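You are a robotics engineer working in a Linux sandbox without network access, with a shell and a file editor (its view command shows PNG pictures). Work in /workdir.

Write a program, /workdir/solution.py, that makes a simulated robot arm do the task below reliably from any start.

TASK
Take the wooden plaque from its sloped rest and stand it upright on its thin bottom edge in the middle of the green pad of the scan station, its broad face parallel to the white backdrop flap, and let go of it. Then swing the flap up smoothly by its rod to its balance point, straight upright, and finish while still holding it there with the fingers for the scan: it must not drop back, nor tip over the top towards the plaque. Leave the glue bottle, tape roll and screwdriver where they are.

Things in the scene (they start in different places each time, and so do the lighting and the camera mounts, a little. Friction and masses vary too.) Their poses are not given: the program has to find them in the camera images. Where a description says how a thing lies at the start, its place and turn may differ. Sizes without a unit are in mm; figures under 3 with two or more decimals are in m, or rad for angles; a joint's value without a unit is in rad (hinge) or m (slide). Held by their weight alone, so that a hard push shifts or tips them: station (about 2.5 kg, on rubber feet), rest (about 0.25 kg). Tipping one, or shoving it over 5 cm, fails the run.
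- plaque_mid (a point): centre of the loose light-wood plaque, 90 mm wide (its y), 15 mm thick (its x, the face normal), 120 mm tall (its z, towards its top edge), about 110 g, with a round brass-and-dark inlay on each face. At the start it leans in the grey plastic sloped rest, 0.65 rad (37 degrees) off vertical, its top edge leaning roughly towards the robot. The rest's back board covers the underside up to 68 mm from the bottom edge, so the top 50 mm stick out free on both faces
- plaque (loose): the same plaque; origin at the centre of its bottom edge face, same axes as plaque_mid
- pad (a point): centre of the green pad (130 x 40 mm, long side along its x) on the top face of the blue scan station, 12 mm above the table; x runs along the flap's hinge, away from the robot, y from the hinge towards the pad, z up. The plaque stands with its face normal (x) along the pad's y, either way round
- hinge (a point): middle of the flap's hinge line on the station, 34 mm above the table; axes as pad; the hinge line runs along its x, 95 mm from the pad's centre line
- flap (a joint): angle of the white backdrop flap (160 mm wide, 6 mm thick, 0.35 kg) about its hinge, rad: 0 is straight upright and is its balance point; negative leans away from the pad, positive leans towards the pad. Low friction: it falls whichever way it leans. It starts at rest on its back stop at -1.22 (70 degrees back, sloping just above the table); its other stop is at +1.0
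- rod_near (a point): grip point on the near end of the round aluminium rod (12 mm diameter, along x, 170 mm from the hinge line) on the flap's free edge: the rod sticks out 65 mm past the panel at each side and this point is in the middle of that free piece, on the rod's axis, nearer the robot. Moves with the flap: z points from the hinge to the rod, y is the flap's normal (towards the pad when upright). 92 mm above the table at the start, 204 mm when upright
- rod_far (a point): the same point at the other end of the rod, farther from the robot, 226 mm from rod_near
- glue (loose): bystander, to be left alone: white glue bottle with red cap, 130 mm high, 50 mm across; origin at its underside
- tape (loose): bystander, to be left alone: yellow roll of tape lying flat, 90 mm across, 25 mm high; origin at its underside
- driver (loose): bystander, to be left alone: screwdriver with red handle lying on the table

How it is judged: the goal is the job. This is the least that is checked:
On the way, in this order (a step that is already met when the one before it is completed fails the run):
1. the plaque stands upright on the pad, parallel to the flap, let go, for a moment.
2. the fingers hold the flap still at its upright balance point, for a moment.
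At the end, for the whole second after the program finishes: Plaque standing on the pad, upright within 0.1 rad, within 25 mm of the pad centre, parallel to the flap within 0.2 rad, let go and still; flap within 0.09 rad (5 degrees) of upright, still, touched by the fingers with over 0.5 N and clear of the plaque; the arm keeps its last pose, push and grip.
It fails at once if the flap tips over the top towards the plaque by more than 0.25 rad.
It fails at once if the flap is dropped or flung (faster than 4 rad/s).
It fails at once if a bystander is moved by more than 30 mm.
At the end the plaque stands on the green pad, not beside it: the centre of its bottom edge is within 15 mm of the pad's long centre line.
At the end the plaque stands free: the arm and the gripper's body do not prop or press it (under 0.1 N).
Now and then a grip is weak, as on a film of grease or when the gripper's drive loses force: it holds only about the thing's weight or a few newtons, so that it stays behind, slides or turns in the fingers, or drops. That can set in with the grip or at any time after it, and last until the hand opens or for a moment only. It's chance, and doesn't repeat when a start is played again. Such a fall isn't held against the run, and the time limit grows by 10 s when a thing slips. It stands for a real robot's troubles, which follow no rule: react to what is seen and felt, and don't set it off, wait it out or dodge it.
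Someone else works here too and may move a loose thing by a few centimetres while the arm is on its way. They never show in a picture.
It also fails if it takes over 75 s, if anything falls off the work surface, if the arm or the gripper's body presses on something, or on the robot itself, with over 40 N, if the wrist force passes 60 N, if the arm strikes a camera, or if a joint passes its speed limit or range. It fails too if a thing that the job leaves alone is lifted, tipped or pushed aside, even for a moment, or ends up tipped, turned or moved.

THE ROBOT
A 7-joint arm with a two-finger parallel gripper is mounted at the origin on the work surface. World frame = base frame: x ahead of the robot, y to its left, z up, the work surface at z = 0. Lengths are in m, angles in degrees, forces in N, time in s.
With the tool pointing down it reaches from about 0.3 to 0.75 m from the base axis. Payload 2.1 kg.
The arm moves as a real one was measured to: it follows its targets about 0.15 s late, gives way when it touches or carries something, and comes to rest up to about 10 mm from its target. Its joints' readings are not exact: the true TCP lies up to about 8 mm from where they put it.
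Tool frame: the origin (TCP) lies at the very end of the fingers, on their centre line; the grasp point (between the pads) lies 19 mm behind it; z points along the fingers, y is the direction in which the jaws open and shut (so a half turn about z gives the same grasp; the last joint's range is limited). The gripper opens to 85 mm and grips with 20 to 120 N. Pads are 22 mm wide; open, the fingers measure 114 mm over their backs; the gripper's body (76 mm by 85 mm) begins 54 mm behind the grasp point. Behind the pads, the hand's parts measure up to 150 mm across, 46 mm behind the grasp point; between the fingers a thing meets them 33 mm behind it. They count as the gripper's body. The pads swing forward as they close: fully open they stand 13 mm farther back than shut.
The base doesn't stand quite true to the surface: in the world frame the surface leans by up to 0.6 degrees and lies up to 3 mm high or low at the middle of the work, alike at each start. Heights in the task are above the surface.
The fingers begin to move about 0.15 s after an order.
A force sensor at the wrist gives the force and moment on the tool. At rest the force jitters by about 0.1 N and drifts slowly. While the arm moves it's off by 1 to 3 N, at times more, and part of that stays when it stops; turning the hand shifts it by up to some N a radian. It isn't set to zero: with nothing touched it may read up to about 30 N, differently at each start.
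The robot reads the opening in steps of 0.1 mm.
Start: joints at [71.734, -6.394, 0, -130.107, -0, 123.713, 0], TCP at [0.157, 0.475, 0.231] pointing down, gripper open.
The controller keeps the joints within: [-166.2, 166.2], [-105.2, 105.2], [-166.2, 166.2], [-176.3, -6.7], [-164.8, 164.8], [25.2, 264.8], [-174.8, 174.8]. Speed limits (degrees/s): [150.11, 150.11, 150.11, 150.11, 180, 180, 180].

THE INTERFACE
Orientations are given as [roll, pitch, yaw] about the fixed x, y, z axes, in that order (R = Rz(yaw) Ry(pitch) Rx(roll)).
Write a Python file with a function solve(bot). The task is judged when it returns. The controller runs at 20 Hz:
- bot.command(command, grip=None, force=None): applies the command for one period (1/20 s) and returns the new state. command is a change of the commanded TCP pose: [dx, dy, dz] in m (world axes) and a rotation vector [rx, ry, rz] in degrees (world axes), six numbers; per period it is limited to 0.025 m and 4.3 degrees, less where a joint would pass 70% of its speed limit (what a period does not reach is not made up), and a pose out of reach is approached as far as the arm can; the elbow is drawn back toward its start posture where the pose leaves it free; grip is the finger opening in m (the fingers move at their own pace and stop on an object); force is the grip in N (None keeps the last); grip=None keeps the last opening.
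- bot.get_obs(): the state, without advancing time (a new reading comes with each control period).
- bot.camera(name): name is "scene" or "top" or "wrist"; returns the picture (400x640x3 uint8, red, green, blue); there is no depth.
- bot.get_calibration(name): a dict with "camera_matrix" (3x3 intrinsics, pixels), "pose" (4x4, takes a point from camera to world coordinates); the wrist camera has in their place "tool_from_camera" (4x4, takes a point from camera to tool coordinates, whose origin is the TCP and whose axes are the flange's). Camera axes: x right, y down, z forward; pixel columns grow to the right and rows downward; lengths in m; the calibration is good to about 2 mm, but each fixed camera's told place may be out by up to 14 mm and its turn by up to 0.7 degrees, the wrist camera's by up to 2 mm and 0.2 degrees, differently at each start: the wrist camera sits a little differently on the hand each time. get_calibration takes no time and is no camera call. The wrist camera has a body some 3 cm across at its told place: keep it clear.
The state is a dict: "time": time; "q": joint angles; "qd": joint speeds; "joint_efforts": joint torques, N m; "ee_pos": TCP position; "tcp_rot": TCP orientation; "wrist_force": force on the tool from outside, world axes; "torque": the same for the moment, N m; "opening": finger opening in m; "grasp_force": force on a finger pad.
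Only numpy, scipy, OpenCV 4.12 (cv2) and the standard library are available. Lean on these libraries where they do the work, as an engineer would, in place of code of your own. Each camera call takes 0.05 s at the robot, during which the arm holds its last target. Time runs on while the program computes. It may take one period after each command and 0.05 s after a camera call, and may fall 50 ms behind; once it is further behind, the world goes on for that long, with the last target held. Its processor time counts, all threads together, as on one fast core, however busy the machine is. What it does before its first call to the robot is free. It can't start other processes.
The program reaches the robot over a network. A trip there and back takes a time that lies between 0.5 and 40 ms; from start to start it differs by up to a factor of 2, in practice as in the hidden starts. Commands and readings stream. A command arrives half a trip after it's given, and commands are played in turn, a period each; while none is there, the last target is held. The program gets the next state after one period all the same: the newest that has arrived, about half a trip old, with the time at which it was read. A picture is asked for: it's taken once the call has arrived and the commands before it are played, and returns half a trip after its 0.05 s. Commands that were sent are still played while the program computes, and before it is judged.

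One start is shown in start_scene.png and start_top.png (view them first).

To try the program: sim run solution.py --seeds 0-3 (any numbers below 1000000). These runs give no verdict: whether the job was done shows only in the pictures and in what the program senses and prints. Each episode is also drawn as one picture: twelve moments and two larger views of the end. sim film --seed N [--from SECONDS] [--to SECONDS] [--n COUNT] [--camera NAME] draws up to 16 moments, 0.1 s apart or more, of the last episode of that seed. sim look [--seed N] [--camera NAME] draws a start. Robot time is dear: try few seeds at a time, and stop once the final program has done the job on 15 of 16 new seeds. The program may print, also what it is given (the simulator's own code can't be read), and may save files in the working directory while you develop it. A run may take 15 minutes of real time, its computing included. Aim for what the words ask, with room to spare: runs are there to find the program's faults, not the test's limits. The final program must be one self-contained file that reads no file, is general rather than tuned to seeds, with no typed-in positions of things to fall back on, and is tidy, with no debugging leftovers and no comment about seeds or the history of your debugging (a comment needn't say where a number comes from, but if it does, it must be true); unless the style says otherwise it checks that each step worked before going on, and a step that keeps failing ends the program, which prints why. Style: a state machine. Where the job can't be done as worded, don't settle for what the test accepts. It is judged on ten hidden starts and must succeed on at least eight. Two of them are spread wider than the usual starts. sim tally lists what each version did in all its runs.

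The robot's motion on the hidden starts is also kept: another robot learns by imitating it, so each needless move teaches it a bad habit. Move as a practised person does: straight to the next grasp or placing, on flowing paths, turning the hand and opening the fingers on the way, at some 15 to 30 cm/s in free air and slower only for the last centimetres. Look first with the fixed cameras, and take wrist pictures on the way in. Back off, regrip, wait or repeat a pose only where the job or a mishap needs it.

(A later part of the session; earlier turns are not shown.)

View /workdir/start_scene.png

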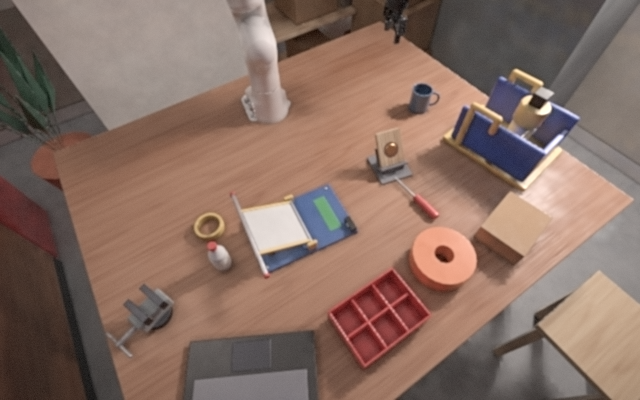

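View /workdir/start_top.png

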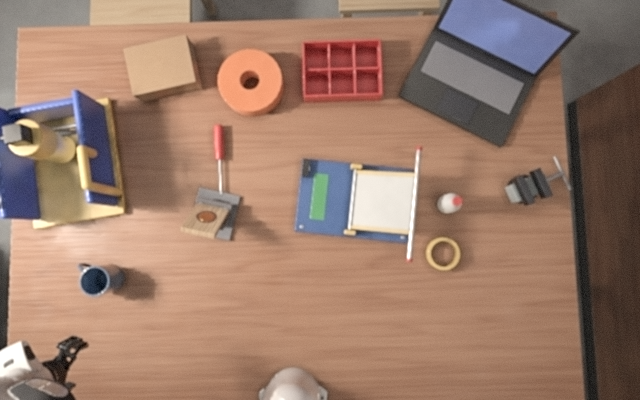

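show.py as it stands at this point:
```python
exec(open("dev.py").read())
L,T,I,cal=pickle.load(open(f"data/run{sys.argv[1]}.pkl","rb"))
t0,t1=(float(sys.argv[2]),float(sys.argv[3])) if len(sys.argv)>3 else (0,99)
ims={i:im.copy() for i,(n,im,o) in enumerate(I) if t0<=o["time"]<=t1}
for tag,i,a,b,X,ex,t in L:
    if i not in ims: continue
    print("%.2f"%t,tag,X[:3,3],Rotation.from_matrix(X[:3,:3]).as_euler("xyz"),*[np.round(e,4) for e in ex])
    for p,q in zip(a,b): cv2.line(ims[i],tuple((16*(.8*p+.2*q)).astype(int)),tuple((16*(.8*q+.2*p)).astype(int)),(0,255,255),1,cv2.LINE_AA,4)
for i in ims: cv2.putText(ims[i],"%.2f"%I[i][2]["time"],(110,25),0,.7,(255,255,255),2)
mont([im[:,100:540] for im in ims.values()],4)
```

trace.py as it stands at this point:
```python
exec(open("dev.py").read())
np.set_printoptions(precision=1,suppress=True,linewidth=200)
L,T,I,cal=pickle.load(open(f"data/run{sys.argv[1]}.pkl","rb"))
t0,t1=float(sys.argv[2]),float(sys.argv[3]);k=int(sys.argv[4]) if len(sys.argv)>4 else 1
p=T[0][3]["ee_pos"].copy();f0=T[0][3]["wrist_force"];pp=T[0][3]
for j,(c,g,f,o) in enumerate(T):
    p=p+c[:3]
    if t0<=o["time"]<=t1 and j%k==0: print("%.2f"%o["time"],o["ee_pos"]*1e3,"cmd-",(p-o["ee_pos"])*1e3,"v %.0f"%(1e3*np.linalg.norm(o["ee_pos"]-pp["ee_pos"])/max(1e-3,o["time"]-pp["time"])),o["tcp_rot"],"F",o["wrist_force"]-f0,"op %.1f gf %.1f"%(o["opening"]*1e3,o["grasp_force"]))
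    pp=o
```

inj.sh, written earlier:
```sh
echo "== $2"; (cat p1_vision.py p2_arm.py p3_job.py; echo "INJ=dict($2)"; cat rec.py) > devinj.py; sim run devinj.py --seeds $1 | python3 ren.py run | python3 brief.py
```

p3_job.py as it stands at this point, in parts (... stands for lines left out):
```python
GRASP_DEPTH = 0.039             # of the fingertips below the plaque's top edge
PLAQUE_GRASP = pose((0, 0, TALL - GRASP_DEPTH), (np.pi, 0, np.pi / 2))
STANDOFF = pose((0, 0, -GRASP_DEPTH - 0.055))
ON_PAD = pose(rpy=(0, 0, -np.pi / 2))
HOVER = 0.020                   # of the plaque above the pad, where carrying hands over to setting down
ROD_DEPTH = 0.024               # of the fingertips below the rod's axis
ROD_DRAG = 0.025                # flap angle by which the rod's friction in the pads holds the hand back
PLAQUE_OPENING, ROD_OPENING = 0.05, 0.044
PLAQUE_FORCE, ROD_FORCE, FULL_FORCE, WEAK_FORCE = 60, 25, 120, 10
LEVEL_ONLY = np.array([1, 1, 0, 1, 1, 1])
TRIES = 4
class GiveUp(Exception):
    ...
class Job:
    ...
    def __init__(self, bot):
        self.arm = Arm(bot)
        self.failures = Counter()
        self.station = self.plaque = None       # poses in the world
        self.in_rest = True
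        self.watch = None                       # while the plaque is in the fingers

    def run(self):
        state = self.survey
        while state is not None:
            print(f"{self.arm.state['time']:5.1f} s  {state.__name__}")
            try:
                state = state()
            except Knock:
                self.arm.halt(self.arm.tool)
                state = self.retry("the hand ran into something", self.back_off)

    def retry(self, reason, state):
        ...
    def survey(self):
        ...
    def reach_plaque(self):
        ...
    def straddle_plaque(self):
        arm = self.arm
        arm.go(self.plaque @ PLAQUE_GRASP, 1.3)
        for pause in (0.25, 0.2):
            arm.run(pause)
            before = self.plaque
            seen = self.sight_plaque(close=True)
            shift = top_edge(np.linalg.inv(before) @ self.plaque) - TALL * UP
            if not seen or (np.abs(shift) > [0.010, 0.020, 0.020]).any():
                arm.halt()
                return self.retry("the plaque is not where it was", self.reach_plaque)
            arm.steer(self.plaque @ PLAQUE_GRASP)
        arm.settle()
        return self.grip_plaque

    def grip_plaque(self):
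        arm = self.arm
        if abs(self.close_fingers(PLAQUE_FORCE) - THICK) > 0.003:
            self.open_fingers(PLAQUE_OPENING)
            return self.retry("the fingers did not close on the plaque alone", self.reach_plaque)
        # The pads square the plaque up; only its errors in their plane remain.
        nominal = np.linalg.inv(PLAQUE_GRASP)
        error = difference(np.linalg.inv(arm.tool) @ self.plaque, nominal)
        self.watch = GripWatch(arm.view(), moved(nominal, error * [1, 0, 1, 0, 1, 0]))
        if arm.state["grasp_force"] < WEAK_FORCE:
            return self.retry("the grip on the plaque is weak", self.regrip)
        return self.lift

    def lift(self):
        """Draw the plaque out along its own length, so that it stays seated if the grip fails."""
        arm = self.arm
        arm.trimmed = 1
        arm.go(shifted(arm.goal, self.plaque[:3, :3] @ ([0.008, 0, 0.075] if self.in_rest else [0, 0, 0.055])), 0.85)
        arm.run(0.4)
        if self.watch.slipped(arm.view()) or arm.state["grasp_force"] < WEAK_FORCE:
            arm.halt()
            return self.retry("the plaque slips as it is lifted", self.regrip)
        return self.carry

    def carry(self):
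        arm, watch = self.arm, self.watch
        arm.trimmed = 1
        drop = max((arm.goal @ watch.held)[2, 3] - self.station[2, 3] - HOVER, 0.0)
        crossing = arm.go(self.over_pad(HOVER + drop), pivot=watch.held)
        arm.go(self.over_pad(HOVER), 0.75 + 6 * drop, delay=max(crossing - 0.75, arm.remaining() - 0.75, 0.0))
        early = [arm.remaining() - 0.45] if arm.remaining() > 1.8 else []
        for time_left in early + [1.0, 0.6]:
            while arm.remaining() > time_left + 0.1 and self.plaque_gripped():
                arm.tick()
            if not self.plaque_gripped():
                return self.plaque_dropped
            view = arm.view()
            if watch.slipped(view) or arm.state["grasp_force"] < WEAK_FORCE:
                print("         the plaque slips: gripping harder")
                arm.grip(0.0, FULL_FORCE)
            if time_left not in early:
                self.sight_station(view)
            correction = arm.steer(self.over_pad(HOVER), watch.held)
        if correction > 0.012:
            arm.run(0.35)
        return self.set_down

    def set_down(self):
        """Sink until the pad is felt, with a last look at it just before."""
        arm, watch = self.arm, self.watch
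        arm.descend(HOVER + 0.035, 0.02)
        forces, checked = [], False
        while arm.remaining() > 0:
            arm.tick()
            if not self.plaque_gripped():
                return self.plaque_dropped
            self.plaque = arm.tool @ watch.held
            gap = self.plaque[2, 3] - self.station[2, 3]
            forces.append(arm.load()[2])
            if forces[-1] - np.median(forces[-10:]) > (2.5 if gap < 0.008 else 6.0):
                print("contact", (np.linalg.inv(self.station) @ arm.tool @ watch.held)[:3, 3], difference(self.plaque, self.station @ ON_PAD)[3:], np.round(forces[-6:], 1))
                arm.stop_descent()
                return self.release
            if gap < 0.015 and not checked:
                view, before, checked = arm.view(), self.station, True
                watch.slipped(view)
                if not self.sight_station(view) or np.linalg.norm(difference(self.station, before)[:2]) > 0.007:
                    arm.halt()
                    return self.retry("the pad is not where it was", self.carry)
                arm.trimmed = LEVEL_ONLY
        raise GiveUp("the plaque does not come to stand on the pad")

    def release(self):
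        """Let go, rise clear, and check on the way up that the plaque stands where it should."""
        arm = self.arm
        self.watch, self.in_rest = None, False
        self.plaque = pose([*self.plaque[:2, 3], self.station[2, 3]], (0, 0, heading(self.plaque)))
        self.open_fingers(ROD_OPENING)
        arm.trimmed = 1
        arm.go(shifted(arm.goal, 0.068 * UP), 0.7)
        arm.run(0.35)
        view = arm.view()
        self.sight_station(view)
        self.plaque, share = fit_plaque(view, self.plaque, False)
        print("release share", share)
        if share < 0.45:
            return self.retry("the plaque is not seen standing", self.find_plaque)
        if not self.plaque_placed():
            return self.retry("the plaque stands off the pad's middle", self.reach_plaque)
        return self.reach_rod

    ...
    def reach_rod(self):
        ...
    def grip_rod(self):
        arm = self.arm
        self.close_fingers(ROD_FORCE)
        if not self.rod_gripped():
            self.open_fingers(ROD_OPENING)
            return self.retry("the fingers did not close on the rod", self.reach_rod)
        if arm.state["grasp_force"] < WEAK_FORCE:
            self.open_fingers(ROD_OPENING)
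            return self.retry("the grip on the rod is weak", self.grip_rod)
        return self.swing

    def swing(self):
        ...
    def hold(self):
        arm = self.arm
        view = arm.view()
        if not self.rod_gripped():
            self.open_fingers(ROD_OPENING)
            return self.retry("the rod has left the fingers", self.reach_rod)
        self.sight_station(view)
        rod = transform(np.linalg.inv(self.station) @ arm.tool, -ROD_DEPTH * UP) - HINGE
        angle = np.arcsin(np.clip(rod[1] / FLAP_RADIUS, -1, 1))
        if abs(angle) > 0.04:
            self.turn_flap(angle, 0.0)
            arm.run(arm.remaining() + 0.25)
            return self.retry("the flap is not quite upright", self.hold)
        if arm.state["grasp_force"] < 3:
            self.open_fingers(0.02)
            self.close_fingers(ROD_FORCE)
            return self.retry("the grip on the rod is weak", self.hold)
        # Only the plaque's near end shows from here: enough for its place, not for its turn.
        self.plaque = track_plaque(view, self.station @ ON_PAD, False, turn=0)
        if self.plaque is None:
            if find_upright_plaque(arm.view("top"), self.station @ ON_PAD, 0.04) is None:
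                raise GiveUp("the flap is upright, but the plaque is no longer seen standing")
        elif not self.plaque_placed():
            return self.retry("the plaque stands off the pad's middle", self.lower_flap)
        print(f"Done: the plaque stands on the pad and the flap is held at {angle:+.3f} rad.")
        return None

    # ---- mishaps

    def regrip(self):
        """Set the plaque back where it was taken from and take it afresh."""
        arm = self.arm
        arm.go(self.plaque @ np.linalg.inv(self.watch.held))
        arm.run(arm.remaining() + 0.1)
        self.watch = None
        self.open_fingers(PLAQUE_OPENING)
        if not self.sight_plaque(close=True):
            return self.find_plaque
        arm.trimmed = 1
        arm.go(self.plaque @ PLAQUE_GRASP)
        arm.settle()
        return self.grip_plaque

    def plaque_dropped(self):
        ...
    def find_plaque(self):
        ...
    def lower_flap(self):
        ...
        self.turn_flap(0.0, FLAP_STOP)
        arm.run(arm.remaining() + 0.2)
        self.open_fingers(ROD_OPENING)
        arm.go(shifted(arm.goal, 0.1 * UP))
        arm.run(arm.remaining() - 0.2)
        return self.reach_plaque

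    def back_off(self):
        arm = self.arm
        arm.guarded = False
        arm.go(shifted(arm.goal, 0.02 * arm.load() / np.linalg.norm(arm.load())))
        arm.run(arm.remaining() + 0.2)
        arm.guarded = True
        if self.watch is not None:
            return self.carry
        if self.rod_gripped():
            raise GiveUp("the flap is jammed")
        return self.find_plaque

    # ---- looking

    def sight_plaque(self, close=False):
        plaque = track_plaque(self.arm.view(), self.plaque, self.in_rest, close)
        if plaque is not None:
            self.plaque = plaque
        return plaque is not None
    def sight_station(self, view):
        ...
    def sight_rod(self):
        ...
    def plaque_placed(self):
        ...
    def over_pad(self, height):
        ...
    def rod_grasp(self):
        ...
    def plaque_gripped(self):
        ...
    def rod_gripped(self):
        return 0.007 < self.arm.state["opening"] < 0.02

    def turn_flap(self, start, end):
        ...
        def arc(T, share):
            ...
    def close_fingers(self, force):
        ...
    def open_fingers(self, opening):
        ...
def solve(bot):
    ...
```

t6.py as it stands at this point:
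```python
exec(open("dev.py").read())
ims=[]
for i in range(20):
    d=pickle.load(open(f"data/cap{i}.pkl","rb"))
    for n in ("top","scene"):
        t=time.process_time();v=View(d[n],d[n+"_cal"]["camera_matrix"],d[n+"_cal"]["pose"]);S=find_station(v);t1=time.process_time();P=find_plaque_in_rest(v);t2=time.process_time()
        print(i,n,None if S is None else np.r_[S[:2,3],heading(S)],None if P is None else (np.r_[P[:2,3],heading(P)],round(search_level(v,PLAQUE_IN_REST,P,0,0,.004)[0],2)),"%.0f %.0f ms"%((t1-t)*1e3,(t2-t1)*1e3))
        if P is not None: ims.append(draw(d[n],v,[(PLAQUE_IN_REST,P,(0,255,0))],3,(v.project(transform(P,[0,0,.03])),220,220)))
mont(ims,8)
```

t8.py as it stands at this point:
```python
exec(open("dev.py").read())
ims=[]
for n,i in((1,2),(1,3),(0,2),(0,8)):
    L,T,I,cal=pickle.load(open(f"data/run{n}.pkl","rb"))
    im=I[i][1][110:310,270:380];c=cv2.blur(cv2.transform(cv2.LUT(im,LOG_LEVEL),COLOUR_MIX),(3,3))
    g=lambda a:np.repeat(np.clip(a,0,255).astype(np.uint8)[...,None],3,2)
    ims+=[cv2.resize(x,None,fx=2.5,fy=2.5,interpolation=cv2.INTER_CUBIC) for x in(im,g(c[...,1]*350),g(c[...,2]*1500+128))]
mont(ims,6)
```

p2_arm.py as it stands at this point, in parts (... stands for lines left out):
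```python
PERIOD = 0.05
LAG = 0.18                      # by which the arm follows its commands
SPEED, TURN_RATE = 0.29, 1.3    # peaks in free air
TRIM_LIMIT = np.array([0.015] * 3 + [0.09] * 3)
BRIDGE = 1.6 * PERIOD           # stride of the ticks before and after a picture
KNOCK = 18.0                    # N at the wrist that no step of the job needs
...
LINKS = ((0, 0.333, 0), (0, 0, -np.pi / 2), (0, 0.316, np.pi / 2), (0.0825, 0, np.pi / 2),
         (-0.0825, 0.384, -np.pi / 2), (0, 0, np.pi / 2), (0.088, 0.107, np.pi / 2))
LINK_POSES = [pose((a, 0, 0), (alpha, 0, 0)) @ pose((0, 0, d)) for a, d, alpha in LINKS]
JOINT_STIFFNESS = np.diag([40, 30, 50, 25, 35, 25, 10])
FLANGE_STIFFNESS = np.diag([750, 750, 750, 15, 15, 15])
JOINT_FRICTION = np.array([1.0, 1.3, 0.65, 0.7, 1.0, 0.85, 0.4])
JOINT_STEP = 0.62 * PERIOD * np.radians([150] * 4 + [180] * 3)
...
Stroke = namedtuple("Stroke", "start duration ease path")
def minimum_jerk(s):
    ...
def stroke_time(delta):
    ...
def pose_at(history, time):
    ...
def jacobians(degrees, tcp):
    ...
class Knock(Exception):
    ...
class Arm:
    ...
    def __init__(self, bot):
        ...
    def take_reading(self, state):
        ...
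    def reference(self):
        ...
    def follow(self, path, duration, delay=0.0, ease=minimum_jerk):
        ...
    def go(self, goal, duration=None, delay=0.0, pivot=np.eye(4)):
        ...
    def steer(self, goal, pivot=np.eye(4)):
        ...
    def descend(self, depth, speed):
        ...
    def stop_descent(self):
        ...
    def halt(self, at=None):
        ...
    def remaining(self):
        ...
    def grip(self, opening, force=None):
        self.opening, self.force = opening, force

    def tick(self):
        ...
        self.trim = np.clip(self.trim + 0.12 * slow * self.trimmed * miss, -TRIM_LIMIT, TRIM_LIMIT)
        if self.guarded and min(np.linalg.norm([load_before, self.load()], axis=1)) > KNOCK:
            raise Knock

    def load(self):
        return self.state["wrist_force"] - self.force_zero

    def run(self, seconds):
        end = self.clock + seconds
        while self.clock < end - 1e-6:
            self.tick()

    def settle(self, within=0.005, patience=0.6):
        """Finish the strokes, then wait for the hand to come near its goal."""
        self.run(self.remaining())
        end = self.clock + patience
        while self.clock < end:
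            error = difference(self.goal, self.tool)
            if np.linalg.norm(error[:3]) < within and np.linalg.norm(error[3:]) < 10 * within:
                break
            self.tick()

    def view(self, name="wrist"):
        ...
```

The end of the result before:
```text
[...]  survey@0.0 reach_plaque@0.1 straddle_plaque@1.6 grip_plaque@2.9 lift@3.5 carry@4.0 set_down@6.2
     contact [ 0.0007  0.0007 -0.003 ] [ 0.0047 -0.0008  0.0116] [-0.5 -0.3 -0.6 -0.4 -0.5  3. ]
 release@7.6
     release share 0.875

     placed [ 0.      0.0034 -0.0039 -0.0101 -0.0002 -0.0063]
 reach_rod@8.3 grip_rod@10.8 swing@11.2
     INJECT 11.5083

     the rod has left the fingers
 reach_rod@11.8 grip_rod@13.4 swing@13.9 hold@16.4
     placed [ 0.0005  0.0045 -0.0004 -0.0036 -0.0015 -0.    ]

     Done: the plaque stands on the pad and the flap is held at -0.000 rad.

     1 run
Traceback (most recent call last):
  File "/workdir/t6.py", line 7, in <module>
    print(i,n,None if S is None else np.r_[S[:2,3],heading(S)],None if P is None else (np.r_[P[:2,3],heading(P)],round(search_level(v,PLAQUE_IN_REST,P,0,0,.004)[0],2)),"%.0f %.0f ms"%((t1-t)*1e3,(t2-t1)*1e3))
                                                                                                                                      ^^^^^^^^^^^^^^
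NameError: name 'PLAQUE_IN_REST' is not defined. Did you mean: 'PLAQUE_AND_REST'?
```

```bash
cd /workdir; sed -i 's/PLAQUE_IN_REST/PLAQUE_AND_REST/g' t6.py; python3 - <<'E'
def rep(s,a,b):
    assert a in s,a
    return s.replace(a,b)
s=open("p3_job.py").read()
s=rep(s,'''            arm.halt()
            return self.retry("the plaque slips as it is lifted"''','''            arm.halt(arm.tool)
            return self.retry("the plaque slips as it is lifted"''')
s=rep(s,'''        if self.watch.slipped(arm.view()) or arm.state["grasp_force"] < WEAK_FORCE:''','''        if self.watch.slipped(arm.view()) or not self.plaque_gripped() or arm.state["grasp_force"] < WEAK_FORCE:''')
s=rep(s,'''        """Set the plaque back where it was taken from and take it afresh."""
        arm = self.arm
        arm.go(self.plaque @ np.linalg.inv(self.watch.held))
        arm.run(arm.remaining() + 0.1)
        self.watch = None
''','''        """Seat the plaque again if it has come up at all, let go, and take it afresh."""
        arm, watch, self.watch = self.arm, self.watch, None
        arm.run(0.15)
        view = arm.view()
        watch.slipped(view)
        raised = transform(np.linalg.inv(self.plaque) @ view.tool, watch.held[:3, 3])[2]
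        if raised > 0.005 and self.plaque_gripped():
            arm.run(arm.go(arm.goal @ pose((0, 0, raised))))
''')
s=rep(s,'''        arm.descend(HOVER + 0.035, 0.02)''','''        arm.descend(HOVER + 0.03, 0.02)''')
s=rep(s,'''                return self.release
            if gap < 0.015''','''                return self.release
            if gap < -0.009:
                print("         the pad is not felt: the plaque gives way in the fingers")
                arm.stop_descent()
                return self.release
            if gap < 0.015''')
s=rep(s,"arm.go(shifted(arm.goal, 0.068 * UP), 0.7)","arm.go(shifted(arm.goal, (top_edge(self.plaque)[2] + 0.03 - arm.goal[2, 3]) * UP), 0.7)")
open("p3_job.py","w").write(s)
E
python3 t6.py | grep None
sh inj.sh 24 'state="lift",after=0,ticks=999,grip=.0165,spoof=1'; python3 show.py 24 2.5 6 | grep held
sh inj.sh 25 'state="carry",after=1.0,ticks=2,grip=.016,spoof=1';  python3 show.py 25 2.5 9 | grep held
sh inj.sh 26 'state="set_down",after=0.2,ticks=999,grip=.017'
sh inj.sh 28 'state="carry",after=1.9,ticks=6,grip=.022'
```

```text
17 scene [ 0.613   0.0028 -0.0316] None 14 197 ms
== state="lift",after=0,ticks=999,grip=.0165,spoof=1

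seed 24: ran (6.12 s, 0.06 s of it while the program computed) {'wrist_N': 29.42, 'joint_speed': 0.4}
 survey@0.0 reach_plaque@0.1 straddle_plaque@1.1 grip_plaque@2.4 lift@3.0
     INJECT 2.9667

     the plaque slips as it is lifted
 regrip@3.5
     the hand ran into something
 back_off@4.0
     Stopped: the flap is jammed.

     1 run
3.48 held [0.4955 0.3932 0.0382] [ 0.1971 -0.656  -0.2643] -0.0481 0.8252 [0.0205 0.165 ] 0.5856 0.754
3.69 held [0.4887 0.4345 0.0709] [ 0.5076 -0.6628 -0.2669] -0.2442 0.4371 [-0.0054  0.3   ] 0.4719 0.4358
== state="carry",after=1.0,ticks=2,grip=.016,spoof=1

seed 25: ran (15.87 s, 0.09 s of it while the program computed) {'wrist_N': 6.64, 'joint_speed': 0.49}
 survey@0.0 reach_plaque@0.1 straddle_plaque@1.9 grip_plaque@3.2 lift@3.8 carry@4.3
     INJECT 5.35

     the plaque slips: gripping harder
 set_down@6.9
     contact [0.0005 0.0004 0.0007] [ 0.0066 -0.0022  0.0076] [-0.9 -0.8 -0.9 -0.8 -1.1  4.9]
 release@8.2
     release share 0.9285714285714286

     placed [ 0.002  -0.0006 -0.0043  0.0088 -0.0005  0.006 ]
 reach_rod@9.0 grip_rod@11.3 swing@11.8 hold@14.3
     placed [-0.0008 -0.001   0.0005 -0.0033 -0.0013 -0.    ]

     Done: the plaque stands on the pad and the flap is held at +0.011 rad.

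     1 run
4.33 held [0.4721 0.2349 0.0503] [ 0.0097 -0.6362  0.1971] 0.988 0.988 [0. 0.] 0.6601 0.6601
4.80 held [0.4463 0.2285 0.1044] [ 0.0302 -0.6445  0.1733] 0.359 0.9535 [0.002 0.   ] 0.5641 0.565
6.52 held [ 0.5162 -0.0612  0.0985] [ 0.1035 -0.0791 -1.3679] 0.3067 0.8739 [0.01  0.015] 0.3413 0.5074
6.93 held [ 0.5262 -0.0959  0.0856] [ 0.0044 -0.0085 -1.5808] 0.715 0.7851 [ 0.002 -0.03 ] 0.5205 0.376
7.55 held [ 0.541  -0.0998  0.0278] [-0.0171  0.0001 -1.6393] 0.9311 0.9415 [ 0.001 -0.015] 0.7447 0.5845
== state="set_down",after=0.2,ticks=999,grip=.017

seed 26: ran (17.25 s, 0.4 s of it while the program computed) {'wrist_N': 10.45, 'joint_speed': 0.36}
 survey@0.0 reach_plaque@0.1 straddle_plaque@2.0 grip_plaque@3.3 lift@3.9 carry@4.4 set_down@6.3
     INJECT 6.5167

     the pad is not felt: the plaque gives way in the fingers
 release@8.4
     release share 0.4444444444444444

     the plaque is not seen standing
 find_plaque@9.1 reach_plaque@9.9
     placed [ 0.0147 -0.0019 -0.0058 -0.0078 -0.0033  0.0202]
 reach_rod@10.2 grip_rod@12.7 swing@13.2 hold@15.7
     placed [ 0.0141 -0.001   0.     -0.001  -0.0008 -0.    ]

     Done: the plaque stands on the pad and the flap is held at -0.018 rad.

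     1 run
== state="carry",after=1.9,ticks=6,grip=.022

seed 28: ran (12.07 s, 0.21 s of it while the program computed) {'wrist_N': 2.35, 'joint_speed': 0.69}
 survey@0.0 reach_plaque@0.1 straddle_plaque@1.7 grip_plaque@3.4 lift@3.9
     the plaque slips as it is lifted
 regrip@4.5 grip_plaque@5.5 lift@6.1 carry@6.6
     INJECT 8.55

     the plaque slips: gripping harder
 plaque_dropped@9.2
     the plaque has left the fingers
 find_plaque@9.2
     Stopped: the plaque is neither in its rest nor standing; lying flat it is too wide for the fingers.

     1 run
```

```bash
cd /workdir; python3 show.py 28 3 12; cp pics/m.png pics/z.png; python3 trace.py 28 3.5 5.0; python3 show.py 24 2 7;python3 trace.py 24 2.8 4.8
```

View /workdir/pics/m.png

View /workdir/pics/z.png

```text
4.45 held [0.4835 0.2584 0.0366] [ 0.1491 -0.6502  0.2998] 0.1512 0.8314 [0.0113 0.12  ] 0.6536 0.7433
4.67 held [0.4833 0.2714 0.0415] [ 0.2631 -0.6509  0.2955] 0.3183 0.8703 [0.0261 0.105 ] 0.5935 0.6152
5.04 plaque [0.4903 0.2426 0.0342] [ 0.0219 -0.6526  0.2944] [0.9667]
6.62 held [0.4777 0.2445 0.0488] [ 0.0342 -0.6332  0.2975] 0.973 0.973 [0. 0.] 0.7405 0.7405
7.10 held [0.4518 0.2321 0.1041] [ 0.0512 -0.6392  0.2726] 0.8987 0.8987 [0. 0.] 0.6849 0.6849
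9.17 held [0.6074 0.0137 0.0739] [ 0.2291 -0.0568 -1.5685] 0.0553 0.3528 [0.0321 0.135 ] 0.4766 0.0
9.17 station [ 0.6152 -0.0184  0.0201] [-0.0053 -0.0066 -0.2482] 0.4746
10.28 upright [0.5027 0.0781 0.0143] [ 0.0016 -0.0012 -1.2078] 0.423 0.5
10.50 upright [ 0.6848 -0.0906  0.0133] [-0.0031 -0.0134 -0.4352] 0.3309 0.46
3.52 [441.3 225.6 101.4] cmd- [ 6.9 -2.5  1.1] v 19 [141.7  -0.4 107.6] F [-0.2  0.1 -0.1] op 50.0 gf 0.0
3.57 [441.8 225.3 101.5] cmd- [ 6.6 -2.2  0.9] v 12 [141.7  -0.4 107.7] F [-0.5  0.   0.1] op 46.4 gf 0.0
3.62 [442.1 225.3 101.8] cmd- [ 6.4 -2.   0.5] v 9 [141.6  -0.5 107.7] F [-0.6  0.2 -0.1] op 39.2 gf 0.0
3.67 [442.4 225.4 102. ] cmd- [ 6.2 -2.1  0.3] v 7 [141.5  -0.5 107.8] F [-0.7  0.2  0.1] op 31.8 gf 0.0
3.72 [442.4 225.7 102.2] cmd- [ 6.2 -2.3 -0. ] v 6 [141.5  -0.5 107.8] F [-0.6  0.1 -0. ] op 24.2 gf 0.0
3.77 [442.5 225.9 102.3] cmd- [ 6.1 -2.5 -0.3] v 6 [141.5  -0.6 107.9] F [-1.2 -0.1  0.1] op 16.8 gf 0.0
3.82 [442.4 226.1 102.3] cmd- [ 6.3 -2.6 -0.4] v 5 [141.5  -0.6 107.9] F [-0.5 -0.  -0.9] op 14.4 gf 59.0
3.87 [442.3 226.2 102.3] cmd- [ 6.4 -2.8 -0.5] v 3 [141.5  -0.6 107.9] F [-0.8 -0.1 -0.9] op 14.4 gf 59.0
3.98 [442.2 226.2 102.2] cmd- [ 5.3 -3.7  1.1] v 1 [141.5  -0.7 107.9] F [-1.  -0.1 -0.3] op 14.4 gf 59.3
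4.03 [442.2 226.2 102.2] cmd- [ 2.  -5.1  3.3] v 1 [141.5  -0.7 107.9] F [-0.8 -0.1 -1.2] op 14.9 gf 13.9
4.08 [442.3 226.1 102.2] cmd- [ 0.4 -5.3  4.8] v 2 [141.5  -0.7 107.9] F [-0.9 -0.1 -0.7] op 14.9 gf 5.4
4.13 [442.1 226.1 102.2] cmd- [-1.3 -5.5  7.8] v 5 [141.5  -0.7 107.9] F [-0.4  0.1 -0.5] op 14.9 gf 4.7
4.18 [441.1 225.9 101.9] cmd- [-2.9 -6.  12.2] v 20 [141.7  -0.8 107.9] F [-0.8  0.1 -0.8] op 14.9 gf 4.6
4.23 [440.3 225.9 102.2] cmd- [-5.2 -6.9 17.3] v 18 [141.9  -0.9 108. ] F [-0.7 -0.2 -1.1] op 14.9 gf 3.7
4.28 [439.3 226.4 103.5] cmd- [-7.9 -8.6 22.3] v 34 [142.1  -1.  108. ] F [-0.5 -0.5 -1.3] op 14.9 gf 3.7
4.33 [437.6 227.1 105.7] cmd- [-10.2 -10.7  27. ] v 58 [142.4  -1.2 108.1] F [-0.4 -0.9 -1.7] op 14.9 gf 3.6
4.38 [435.1 227.7 109. ] cmd- [-14.3 -13.8  34.8] v 83 [142.6  -1.3 108.2] F [-0.3 -0.8 -1.6] op 14.9 gf 3.1
4.50 [426.5 228.6 122. ] cmd- [ 1.3 -9.7  9.7] v 134 [143.3  -1.8 108.3] F [-1.6  0.7 -0.9] op 14.9 gf 4.5
4.55 [423.5 227.6 129.4] cmd- [10.6 -4.7 -8.1] v 161 [143.2  -1.9 108.4] F [-2.1  0.7  0.4] op 14.9 gf 4.8
4.60 [422.8 224.8 135.3] cmd- [ 14.2  -1.1 -18.2] v 131 [142.8  -1.8 108.3] F [-2.  -0.5  1.1] op 14.9 gf 4.4
4.72 [423.4 219.8 134. ] cmd- [ 13.6   3.5 -17.2] v 42 [142.5  -1.7 108.2] F [-2.2 -0.8  1.2] op 14.8 gf 6.7
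4.78 [423.5 219.7 129.8] cmd- [ 13.5   3.7 -13.2] v 84 [142.6  -1.6 108.2] F [-1.5 -1.4  0.3] op 14.8 gf 8.2
4.83 [423.6 221.  125.5] cmd- [13.9  3.  -9.9] v 89 [142.8  -1.6 108.3] F [-0.7 -0.5  0.4] op 14.9 gf 5.3
4.88 [424.5 222.7 122.2] cmd- [13.9  2.2 -7.8] v 77 [142.9  -1.6 108.3] F [-0.4  0.2 -0.1] op 18.4 gf 0.0
4.92 [425.4 224.4 119.7] cmd- [13.7  1.2 -6.1] v 62 [143.1  -1.6 108.3] F [-0.8  0.7 -0.6] op 25.7 gf 0.0
4.97 [426.3 225.7 118. ] cmd- [13.4  0.3 -4.9] v 47 [143.2  -1.6 108.4] F [-0.7  0.6  0.1] op 33.1 gf 0.0
3.48 held [0.4955 0.3932 0.0382] [ 0.1971 -0.656  -0.2643] -0.0481 0.8252 [0.0205 0.165 ] 0.5856 0.754
3.69 held [0.4887 0.4345 0.0709] [ 0.5076 -0.6628 -0.2669] -0.2442 0.4371 [-0.0054  0.3   ] 0.4719 0.4358
2.81 [439.2 380.5 101.8] cmd- [-0.6  3.8  4.4] v 3 [142.6  -0.8  75.2] F [-1.2 -0.  -0.5] op 15.4 gf 0.9
2.86 [439.  380.8 101.9] cmd- [-0.4  3.7  4.5] v 7 [142.6  -0.8  75.2] F [-0.4 -0.6 -2.2] op 14.4 gf 58.5
2.91 [438.9 380.9 101.9] cmd- [-0.4  3.6  4.7] v 3 [142.6  -0.8  75.2] F [-0.2  0.3 -1.9] op 14.4 gf 58.5
3.02 [438.8 381.  101.8] cmd- [-1.3  2.2  6. ] v 2 [142.6  -0.8  75.2] F [-0.4 -0.1 -2. ] op 14.4 gf 55.0
3.07 [438.8 381.  101.9] cmd- [-4.6 -1.3  9. ] v 1 [142.6  -0.8  75.2] F [-0.2  0.  -1.9] op 14.4 gf 55.0
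3.12 [438.7 381.1 101.9] cmd- [-6.4 -1.6 11.2] v 2 [142.6  -0.8  75.3] F [-0.1 -0.1 -1.8] op 14.4 gf 55.0
3.17 [438.6 381.4 102.1] cmd- [-8.2 -1.3 14.2] v 8 [142.6  -0.8  75.3] F [-0.3 -0.4 -1.3] op 16.4 gf 55.0
3.22 [438.1 382.5 103. ] cmd- [-10.3  -1.7  17.8] v 28 [142.6  -0.9  75.4] F [-0.6 -0.3 -1.5] op 16.5 gf 55.0
3.27 [437.4 384.  104.6] cmd- [-12.7  -2.7  21.6] v 49 [142.6  -1.   75.6] F [ 0.3  0.3 -1.4] op 16.5 gf 55.0
3.32 [436.2 385.7 107.3] cmd- [-15.3  -3.6  25.3] v 67 [142.5  -1.1  75.7] F [ 0.4 -0.1 -1.8] op 16.5 gf 55.0
3.37 [434.4 387.5 111.1] cmd- [-17.6  -4.6  28.4] v 91 [142.5  -1.2  75.8] F [ 0.  -0.6 -1.7] op 16.5 gf 55.0
3.42 [432.1 389.4 116.2] cmd- [-22.   -5.   34.5] v 119 [142.4  -1.2  75.8] F [ 0.2 -0.1 -1.8] op 16.5 gf 55.0
3.52 [424.5 393.9 131.8] cmd- [-0.2 -1.5  1.2] v 165 [142.2  -1.4  75.9] F [-1.  -0.9 -1.3] op 16.5 gf 55.0
3.58 [420.6 395.5 139.8] cmd- [  7.6  -1.5 -12. ] v 181 [142.1  -1.5  75.9] F [-0.9  0.7  0.5] op 16.5 gf 55.0
3.62 [418.7 396.9 144.4] cmd- [  9.2  -3.8 -16.8] v 104 [142.   -1.8  76.1] F [-2.3  0.6  2.6] op 16.5 gf 55.0
3.74 [422.1 392.5 141.2] cmd- [  8.1   2.4 -16.4] v 55 [141.8  -1.3  76. ] F [-4.7  1.1 11.9] op 16.5 gf 55.0
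3.79 [423.4 392.1 141.1] cmd- [ 11.2   5.3 -20.1] v 28 [141.7  -1.3  76. ] F [-5.5  0.7 14.3] op 16.5 gf 55.0
3.84 [424.2 392.4 141.2] cmd- [ 13.2   4.6 -24.1] v 16 [141.6  -1.3  76.1] F [-5.1  0.5 11.9] op 16.5 gf 55.0
3.89 [425.4 392.9 141.1] cmd- [ 15.4   3.3 -29.8] v 27 [141.5  -1.6  76.3] F [-5.9 -0.1 14.1] op 16.5 gf 55.0
3.94 [427.5 393.6 141. ] cmd- [ 17.    1.7 -36.2] v 44 [141.2  -1.9  76.4] F [-7.7  0.3 18.2] op 16.5 gf 55.0
3.99 [430.5 394.3 140.8] cmd- [ 17.2   0.2 -41.5] v 60 [141.   -2.2  76.5] F [-9.1  0.4 22.2] op 16.5 gf 55.0
4.04 [434.1 395.1 140.6] cmd- [  3.4  -2.2 -19.6] v 74 [140.7  -2.5  76.6] F [-9.7  0.6 26.8] op 16.5 gf 55.0
4.09 [438.1 396.1 140.7] cmd- [-11.3  -8.1  -2.8] v 82 [140.5  -2.7  76.8] F [-8.5  1.4 26.7] op 16.5 gf 55.0
4.14 [440.1 396.5 141.3] cmd- [-15.1  -9.   -2.7] v 44 [140.4  -2.8  76.7] F [-3.   1.  12.7] op 16.5 gf 55.0
4.19 [439.3 396.7 141.3] cmd- [-15.8  -9.4  -0.7] v 17 [140.4  -2.8  76.7] F [0.4 0.9 2.3] op 16.5 gf 55.0
4.24 [436.3 395.9 139.4] cmd- [-14.4  -8.6   5. ] v 72 [140.8  -2.6  76.7] F [0.6 0.8 0.1] op 16.5 gf 55.0
4.29 [432.8 394.8 136.9] cmd- [-12.3  -7.4  11. ] v 89 [141.2  -2.3  76.5] F [-0.7  0.  -1.1] op 16.5 gf 55.0
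4.34 [429.9 394.1 135.6] cmd- [-10.2  -6.7  14.8] v 66 [141.5  -2.   76.4] F [-0.9 -0.  -1.6] op 16.5 gf 55.0
4.39 [427.8 394.2 136.2] cmd- [-8.  -6.6 15.3] v 43 [141.6  -1.9  76.4] F [-0.8  0.2 -1.5] op 16.5 gf 55.0
4.44 [426.6 394.6 138.6] cmd- [-4.4 -3.6 12.5] v 55 [141.6  -1.9  76.4] F [ 0.   0.1 -1.2] op 16.5 gf 55.0
4.49 [426.1 395.1 142. ] cmd- [-2.4 -1.8  8.7] v 69 [141.6  -1.9  76.4] F [-0.   0.4 -0.5] op 16.5 gf 55.0
4.54 [426.2 396.  145.4] cmd- [-2.7 -2.8  6.5] v 71 [141.6  -2.2  76.5] F [-0.5  0.   0.3] op 16.5 gf 55.0
4.59 [426.6 396.6 147.9] cmd- [-3.3 -3.5  5.4] v 51 [141.5  -2.4  76.5] F [-0.5 -0.1  0.1] op 16.5 gf 55.0
4.64 [426.7 396.9 149.2] cmd- [-3.9 -4.1  5.5] v 26 [141.5  -2.6  76.5] F [-0.3  0.1  0. ] op 16.5 gf 55.0
```

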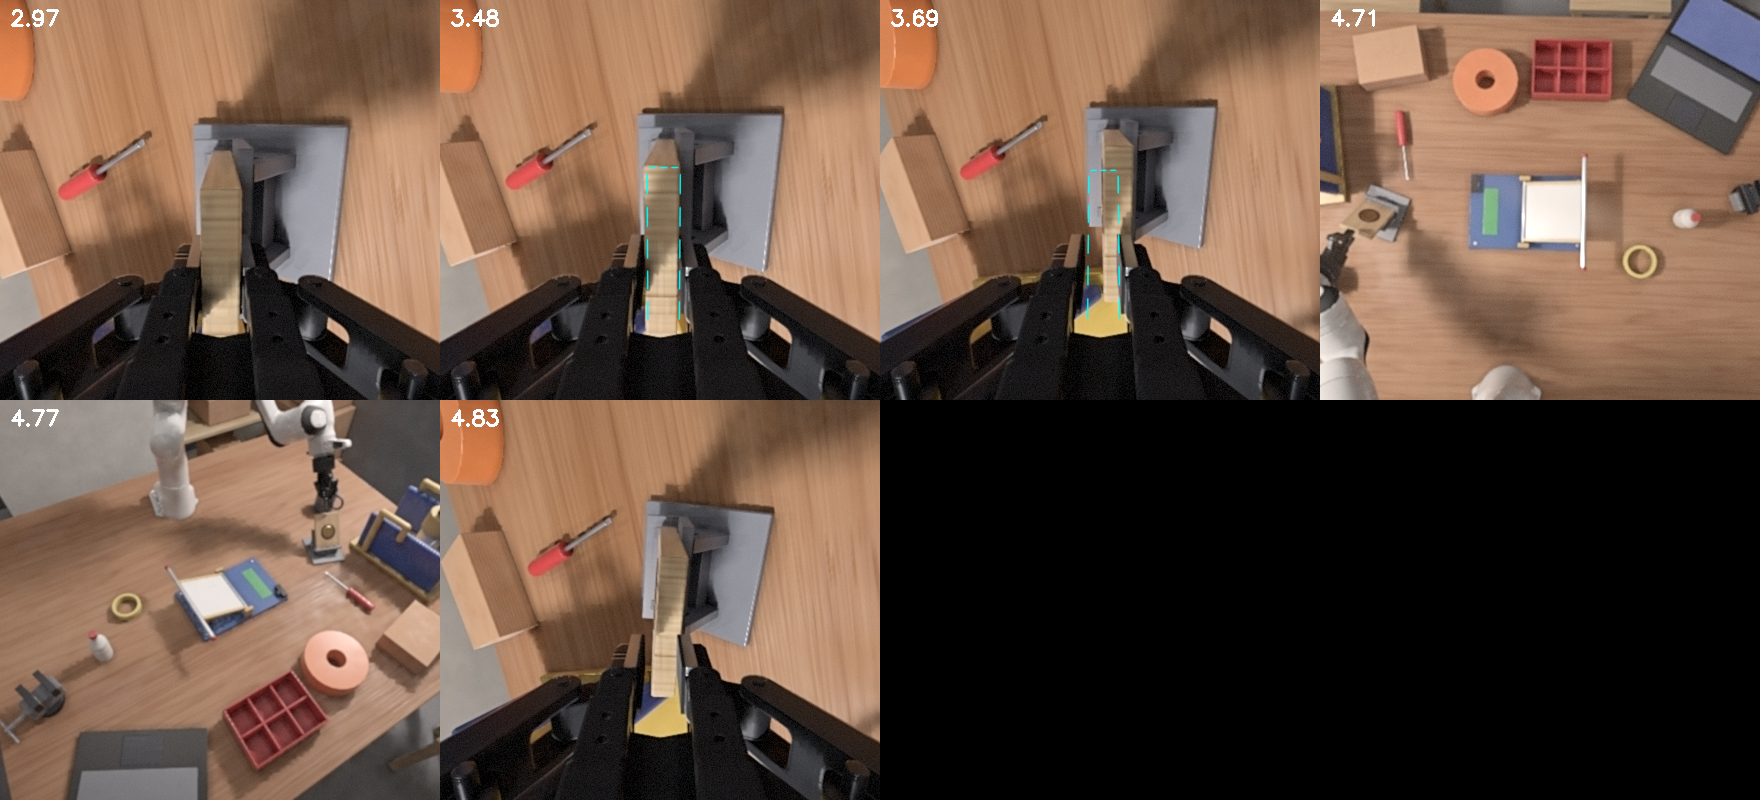

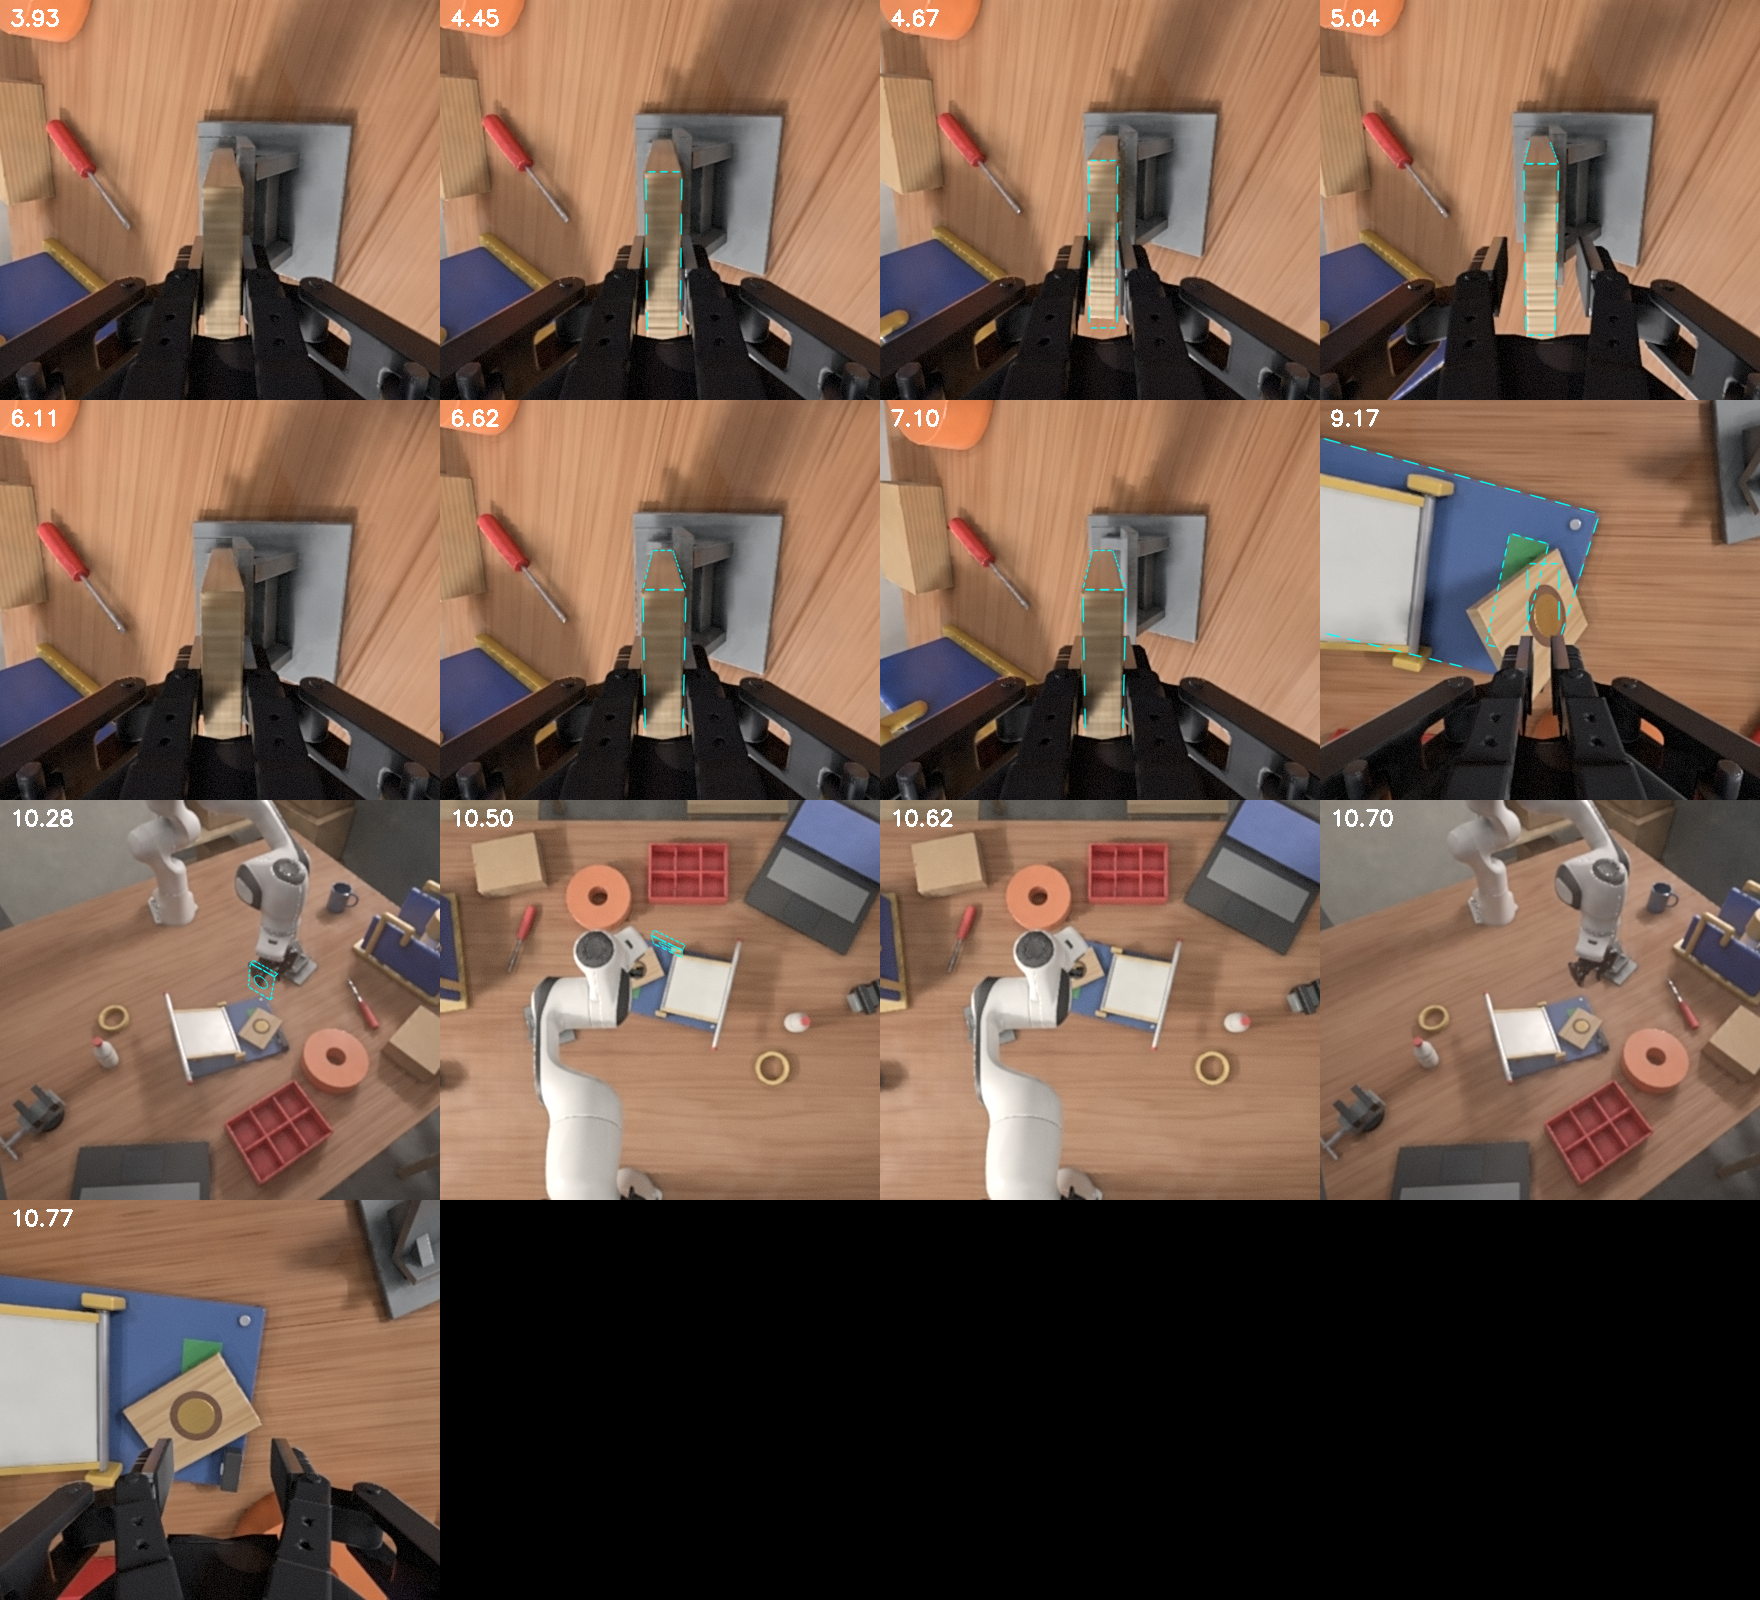

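```bash
cd /workdir; python3 - <<'E'
import pickle
for n in range(29):
    L,T,I,cal=pickle.load(open(f"data/run{n}.pkl","rb"))
    w=[(round(o["time"],2),round(o["grasp_force"],1)) for (c,g,f,o),p in zip(T[2:],T) if g==0 and p[1]==0 and .009<o["opening"]<.0165 and p[3]["opening"]<.0165 and o["grasp_force"]<18]
    if w: print(n,w[:3],len(w))
def rep(s,a,b):
    assert a in s,a
    return s.replace(a,b)
s=open("p3_job.py").read()
a=s.index("        arm.run(0.4)\n        if self.watch.slipped");b=s.index("        return self.carry\n")
s=s[:a]+'''        arm.run(0.3, until=self.grip_weak)
        if self.grip_weak() or self.watch.slipped(arm.view()):
            arm.halt()
            return self.retry("the plaque slips as it is lifted", self.regrip)
'''+s[b:]
s=rep(s,'''        if arm.state["grasp_force"] < WEAK_FORCE:
            return self.retry("the grip on the plaque is weak", self.regrip)
''','')
a=s.index("        for time_left in early");b=s.index("            if time_left not in early")
s=s[:a]+'''        for time_left in early + [1.1, 0.7]:
            while arm.remaining() > time_left:
                arm.tick()
                if not self.plaque_gripped():
                    return self.plaque_dropped
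                if self.grip_weak():
                    self.tighten()
            view = arm.view()
            if watch.slipped(view):
                self.tighten()
'''+s[b:]
s=rep(s,"early = [arm.remaining() - 0.45]","early = [arm.remaining() - 0.4]")
a=s.index("    def regrip");b=s.index("        self.open_fingers(PLAQUE_OPENING)\n        if not self.sight_plaque(close")
s=s[:a]+'''    def regrip(self):
        """Take the plaque back until it is felt to be seated, let go, and grip it afresh."""
        arm, self.watch = self.arm, None
        arm.run(0.15)
        if self.plaque_gripped():
            load = arm.load()
            arm.run(arm.go(self.plaque @ PLAQUE_GRASP, 0.9) + LAG, until=lambda: np.linalg.norm(arm.load() - load) > 4)
            arm.halt(arm.tool)
'''+s[b:]
a=s.index("    def back_off");b=s.index("    # ---- looking")
s=s[:a]+'''    def back_off(self):
        arm = self.arm
        arm.guarded = False
        if self.interrupted in (self.swing, self.hold, self.lower_flap):
            arm.run(0.2)
            raise GiveUp("the flap is jammed")
        arm.run(arm.go(shifted(arm.goal, 0.02 * arm.load() / np.linalg.norm(arm.load()))) + LAG)
        arm.guarded = True
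        if self.interrupted in (self.reach_rod, self.grip_rod):
            self.open_fingers(ROD_OPENING)
            return self.reach_rod
        return self.find_plaque if self.watch is None else self.carry

'''+s[b:]
s=rep(s,'''                self.arm.halt(self.arm.tool)
''','''                self.arm.halt(self.arm.tool)
                self.interrupted = state
''')
s=rep(s,"# while the plaque is in the fingers\n","# while the plaque is in the fingers\n        self.interrupted = None                 # the state in which the hand last ran into something\n")
s=rep(s,'''        return 0.007 < self.arm.state["opening"] < 0.02
''','''        return 0.007 < self.arm.state["opening"] < 0.035

    def grip_weak(self):
        return self.arm.state["grasp_force"] < WEAK_FORCE or self.arm.state["opening"] < 0.007

    def tighten(self):
        if self.arm.force < FULL_FORCE:
            print("         the plaque is slipping: gripping harder")
            self.arm.grip(0.0, FULL_FORCE)
''')
s=rep(s,'''        if arm.state["grasp_force"] < WEAK_FORCE:
            self.open_fingers(ROD_OPENING)''','''        if self.grip_weak():
            self.open_fingers(ROD_OPENING)''')
s=rep(s,'''        arm = self.arm
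        self.close_fingers(ROD_FORCE)''','''        self.close_fingers(ROD_FORCE)''')
s=rep(s,'''        if arm.state["grasp_force"] < 3:
            self.open_fingers(0.02)
''','''        if self.grip_weak():
            self.open_fingers(0.019)    # the rod stays caged between the fingers
''')
open("p3_job.py","w").write(s)
s=open("p2_arm.py").read()
s=rep(s,'''    def run(self, seconds):
        end = self.clock + seconds
        while self.clock < end - 1e-6:''','''    def run(self, seconds, until=lambda: False):
        end = self.clock + seconds
        while self.clock < end - 1e-6 and not until():''')
a=s.index("    def settle");b=s.index("    def view")
s=s[:a]+'''    def settle(self):
        """Finish the strokes, then wait briefly if the hand is not yet near its goal."""
        def near():
            error = difference(self.goal, self.tool)
            return np.linalg.norm(error[:3]) < 0.005 and np.linalg.norm(error[3:]) < 0.05

        self.run(self.remaining())
        self.run(0.6, until=near)

'''+s[b:]
s=rep(s,"self.opening, self.force = opening, force","self.opening, self.force = opening, force or self.force")
open("p2_arm.py","w").write(s)
E
sh inj.sh 24 'state="lift",after=0,ticks=999,grip=.0165,spoof=1'
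sh inj.sh 29 'state="lift",after=0.1,ticks=2,grip=.016,spoof=1'
sh inj.sh 30 'state="carry",after=0.0,ticks=8,grip=.02'
sh inj.sh 31 'state="swing",after=2.0,ticks=999,grip=.014'
```

```text
25 [(4.63, 15.4), (4.68, 9.4), (4.73, 8.8)] 4
28 [(4.03, 13.9), (4.08, 5.4), (4.13, 4.7)] 11
== state="lift",after=0,ticks=999,grip=.0165,spoof=1

seed 24: ran (17.0 s, 0.06 s of it while the program computed) {'wrist_N': 8.73, 'joint_speed': 0.4}; upsets: ['station was moved 35 mm at 7.8 s']
 survey@0.0 reach_plaque@0.1 straddle_plaque@1.1 grip_plaque@2.4 lift@3.0
     INJECT 2.9667

     the plaque slips as it is lifted
 regrip@3.4 grip_plaque@5.4 lift@6.0 carry@6.4 set_down@8.3
     contact [-0.0002 -0.0024 -0.0021] [ 0.0007  0.0016 -0.0056] [-1.1 -1.2 -1.3 -1.4 -1.  17.9]
 release@9.4
     release share 0.9642857142857143

     placed [ 0.0008 -0.0035 -0.0039 -0.0142 -0.0106 -0.0089]
 reach_rod@10.1 grip_rod@12.5 swing@13.0 hold@15.5
     placed [ 0.0001 -0.0035  0.0003 -0.0017 -0.0007  0.    ]

     Done: the plaque stands on the pad and the flap is held at +0.005 rad.

     1 run
== state="lift",after=0.1,ticks=2,grip=.016,spoof=1

seed 29: ran (17.82 s) {'wrist_N': 6.47, 'joint_speed': 0.42}
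 survey@0.0 reach_plaque@0.1 straddle_plaque@1.6 grip_plaque@3.0 lift@3.5
     INJECT 3.6667

     the plaque slips as it is lifted
 regrip@3.9 grip_plaque@5.8 lift@6.3 carry@6.7
     the plaque is slipping: gripping harder
 set_down@9.0
     contact [0.0007 0.0005 0.0012] [ 0.0048 -0.0008  0.0053] [-0.4 -0.5 -0.8 -0.5 -0.7  8.5]
 release@10.2
     release share 0.9444444444444444

     placed [-0.0025  0.0029 -0.0049 -0.0009 -0.0062 -0.0128]
 reach_rod@10.9 grip_rod@13.3 swing@13.8 hold@16.2
     placed [-0.0027  0.0016 -0.0002 -0.0048 -0.002   0.    ]

     Done: the plaque stands on the pad and the flap is held at +0.005 rad.

     1 run
== state="carry",after=0.0,ticks=8,grip=.02

seed 30: ran (19.47 s, 0.14 s of it while the program computed) {'wrist_N': 5.13, 'joint_speed': 0.38}
 survey@0.0 reach_plaque@0.1 straddle_plaque@1.7 grip_plaque@3.0 lift@3.6 carry@4.0
     INJECT 4.025

     the plaque is slipping: gripping harder
 plaque_dropped@4.7
     the plaque has left the fingers
 find_plaque@4.7 reach_plaque@5.8 straddle_plaque@5.9 grip_plaque@7.3 lift@7.9 carry@8.3 set_down@10.5
     contact [ 0.001  -0.0003 -0.0028] [ 0.0045 -0.0005 -0.0006] [-0.5 -1.  -0.9 -0.8 -0.7  5.4]
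 release@11.9
     release share 0.9

     placed [ 0.001  -0.0006 -0.0042 -0.0028 -0.01    0.0152]
 reach_rod@12.6 grip_rod@15.0 swing@15.4 hold@17.9
     placed [ 0.0095 -0.0012 -0.0002  0.0017  0.0004  0.    ]

     Done: the plaque stands on the pad and the flap is held at +0.003 rad.

     1 run
== state="swing",after=2.0,ticks=999,grip=.014

seed 31: ran (15.5 s, 0.06 s of it while the program computed) {'wrist_N': 8.85, 'joint_speed': 0.42}; upsets: ['station was moved 18 mm at 5.1 s']
 survey@0.0 reach_plaque@0.1 straddle_plaque@1.2 grip_plaque@2.5 lift@3.1 carry@3.5 set_down@5.8
     contact [ 0.0006  0.0006 -0.0043] [0.0042 0.0002 0.0089] [-1.  -0.8 -0.7 -0.5  0.4  2. ]
 release@7.3
     release share 0.9583333333333334

     placed [ 0.0034  0.0012 -0.0039 -0.0062 -0.0209  0.0009]
 reach_rod@8.0 grip_rod@10.4 swing@10.9
     INJECT 12.8833
 hold@13.4
     the grip on the rod is weak
 hold@13.9
     placed [ 0.0005  0.0016 -0.0009  0.0011 -0.     -0.    ]

     Done: the plaque stands on the pad and the flap is held at +0.014 rad.

     1 run
```

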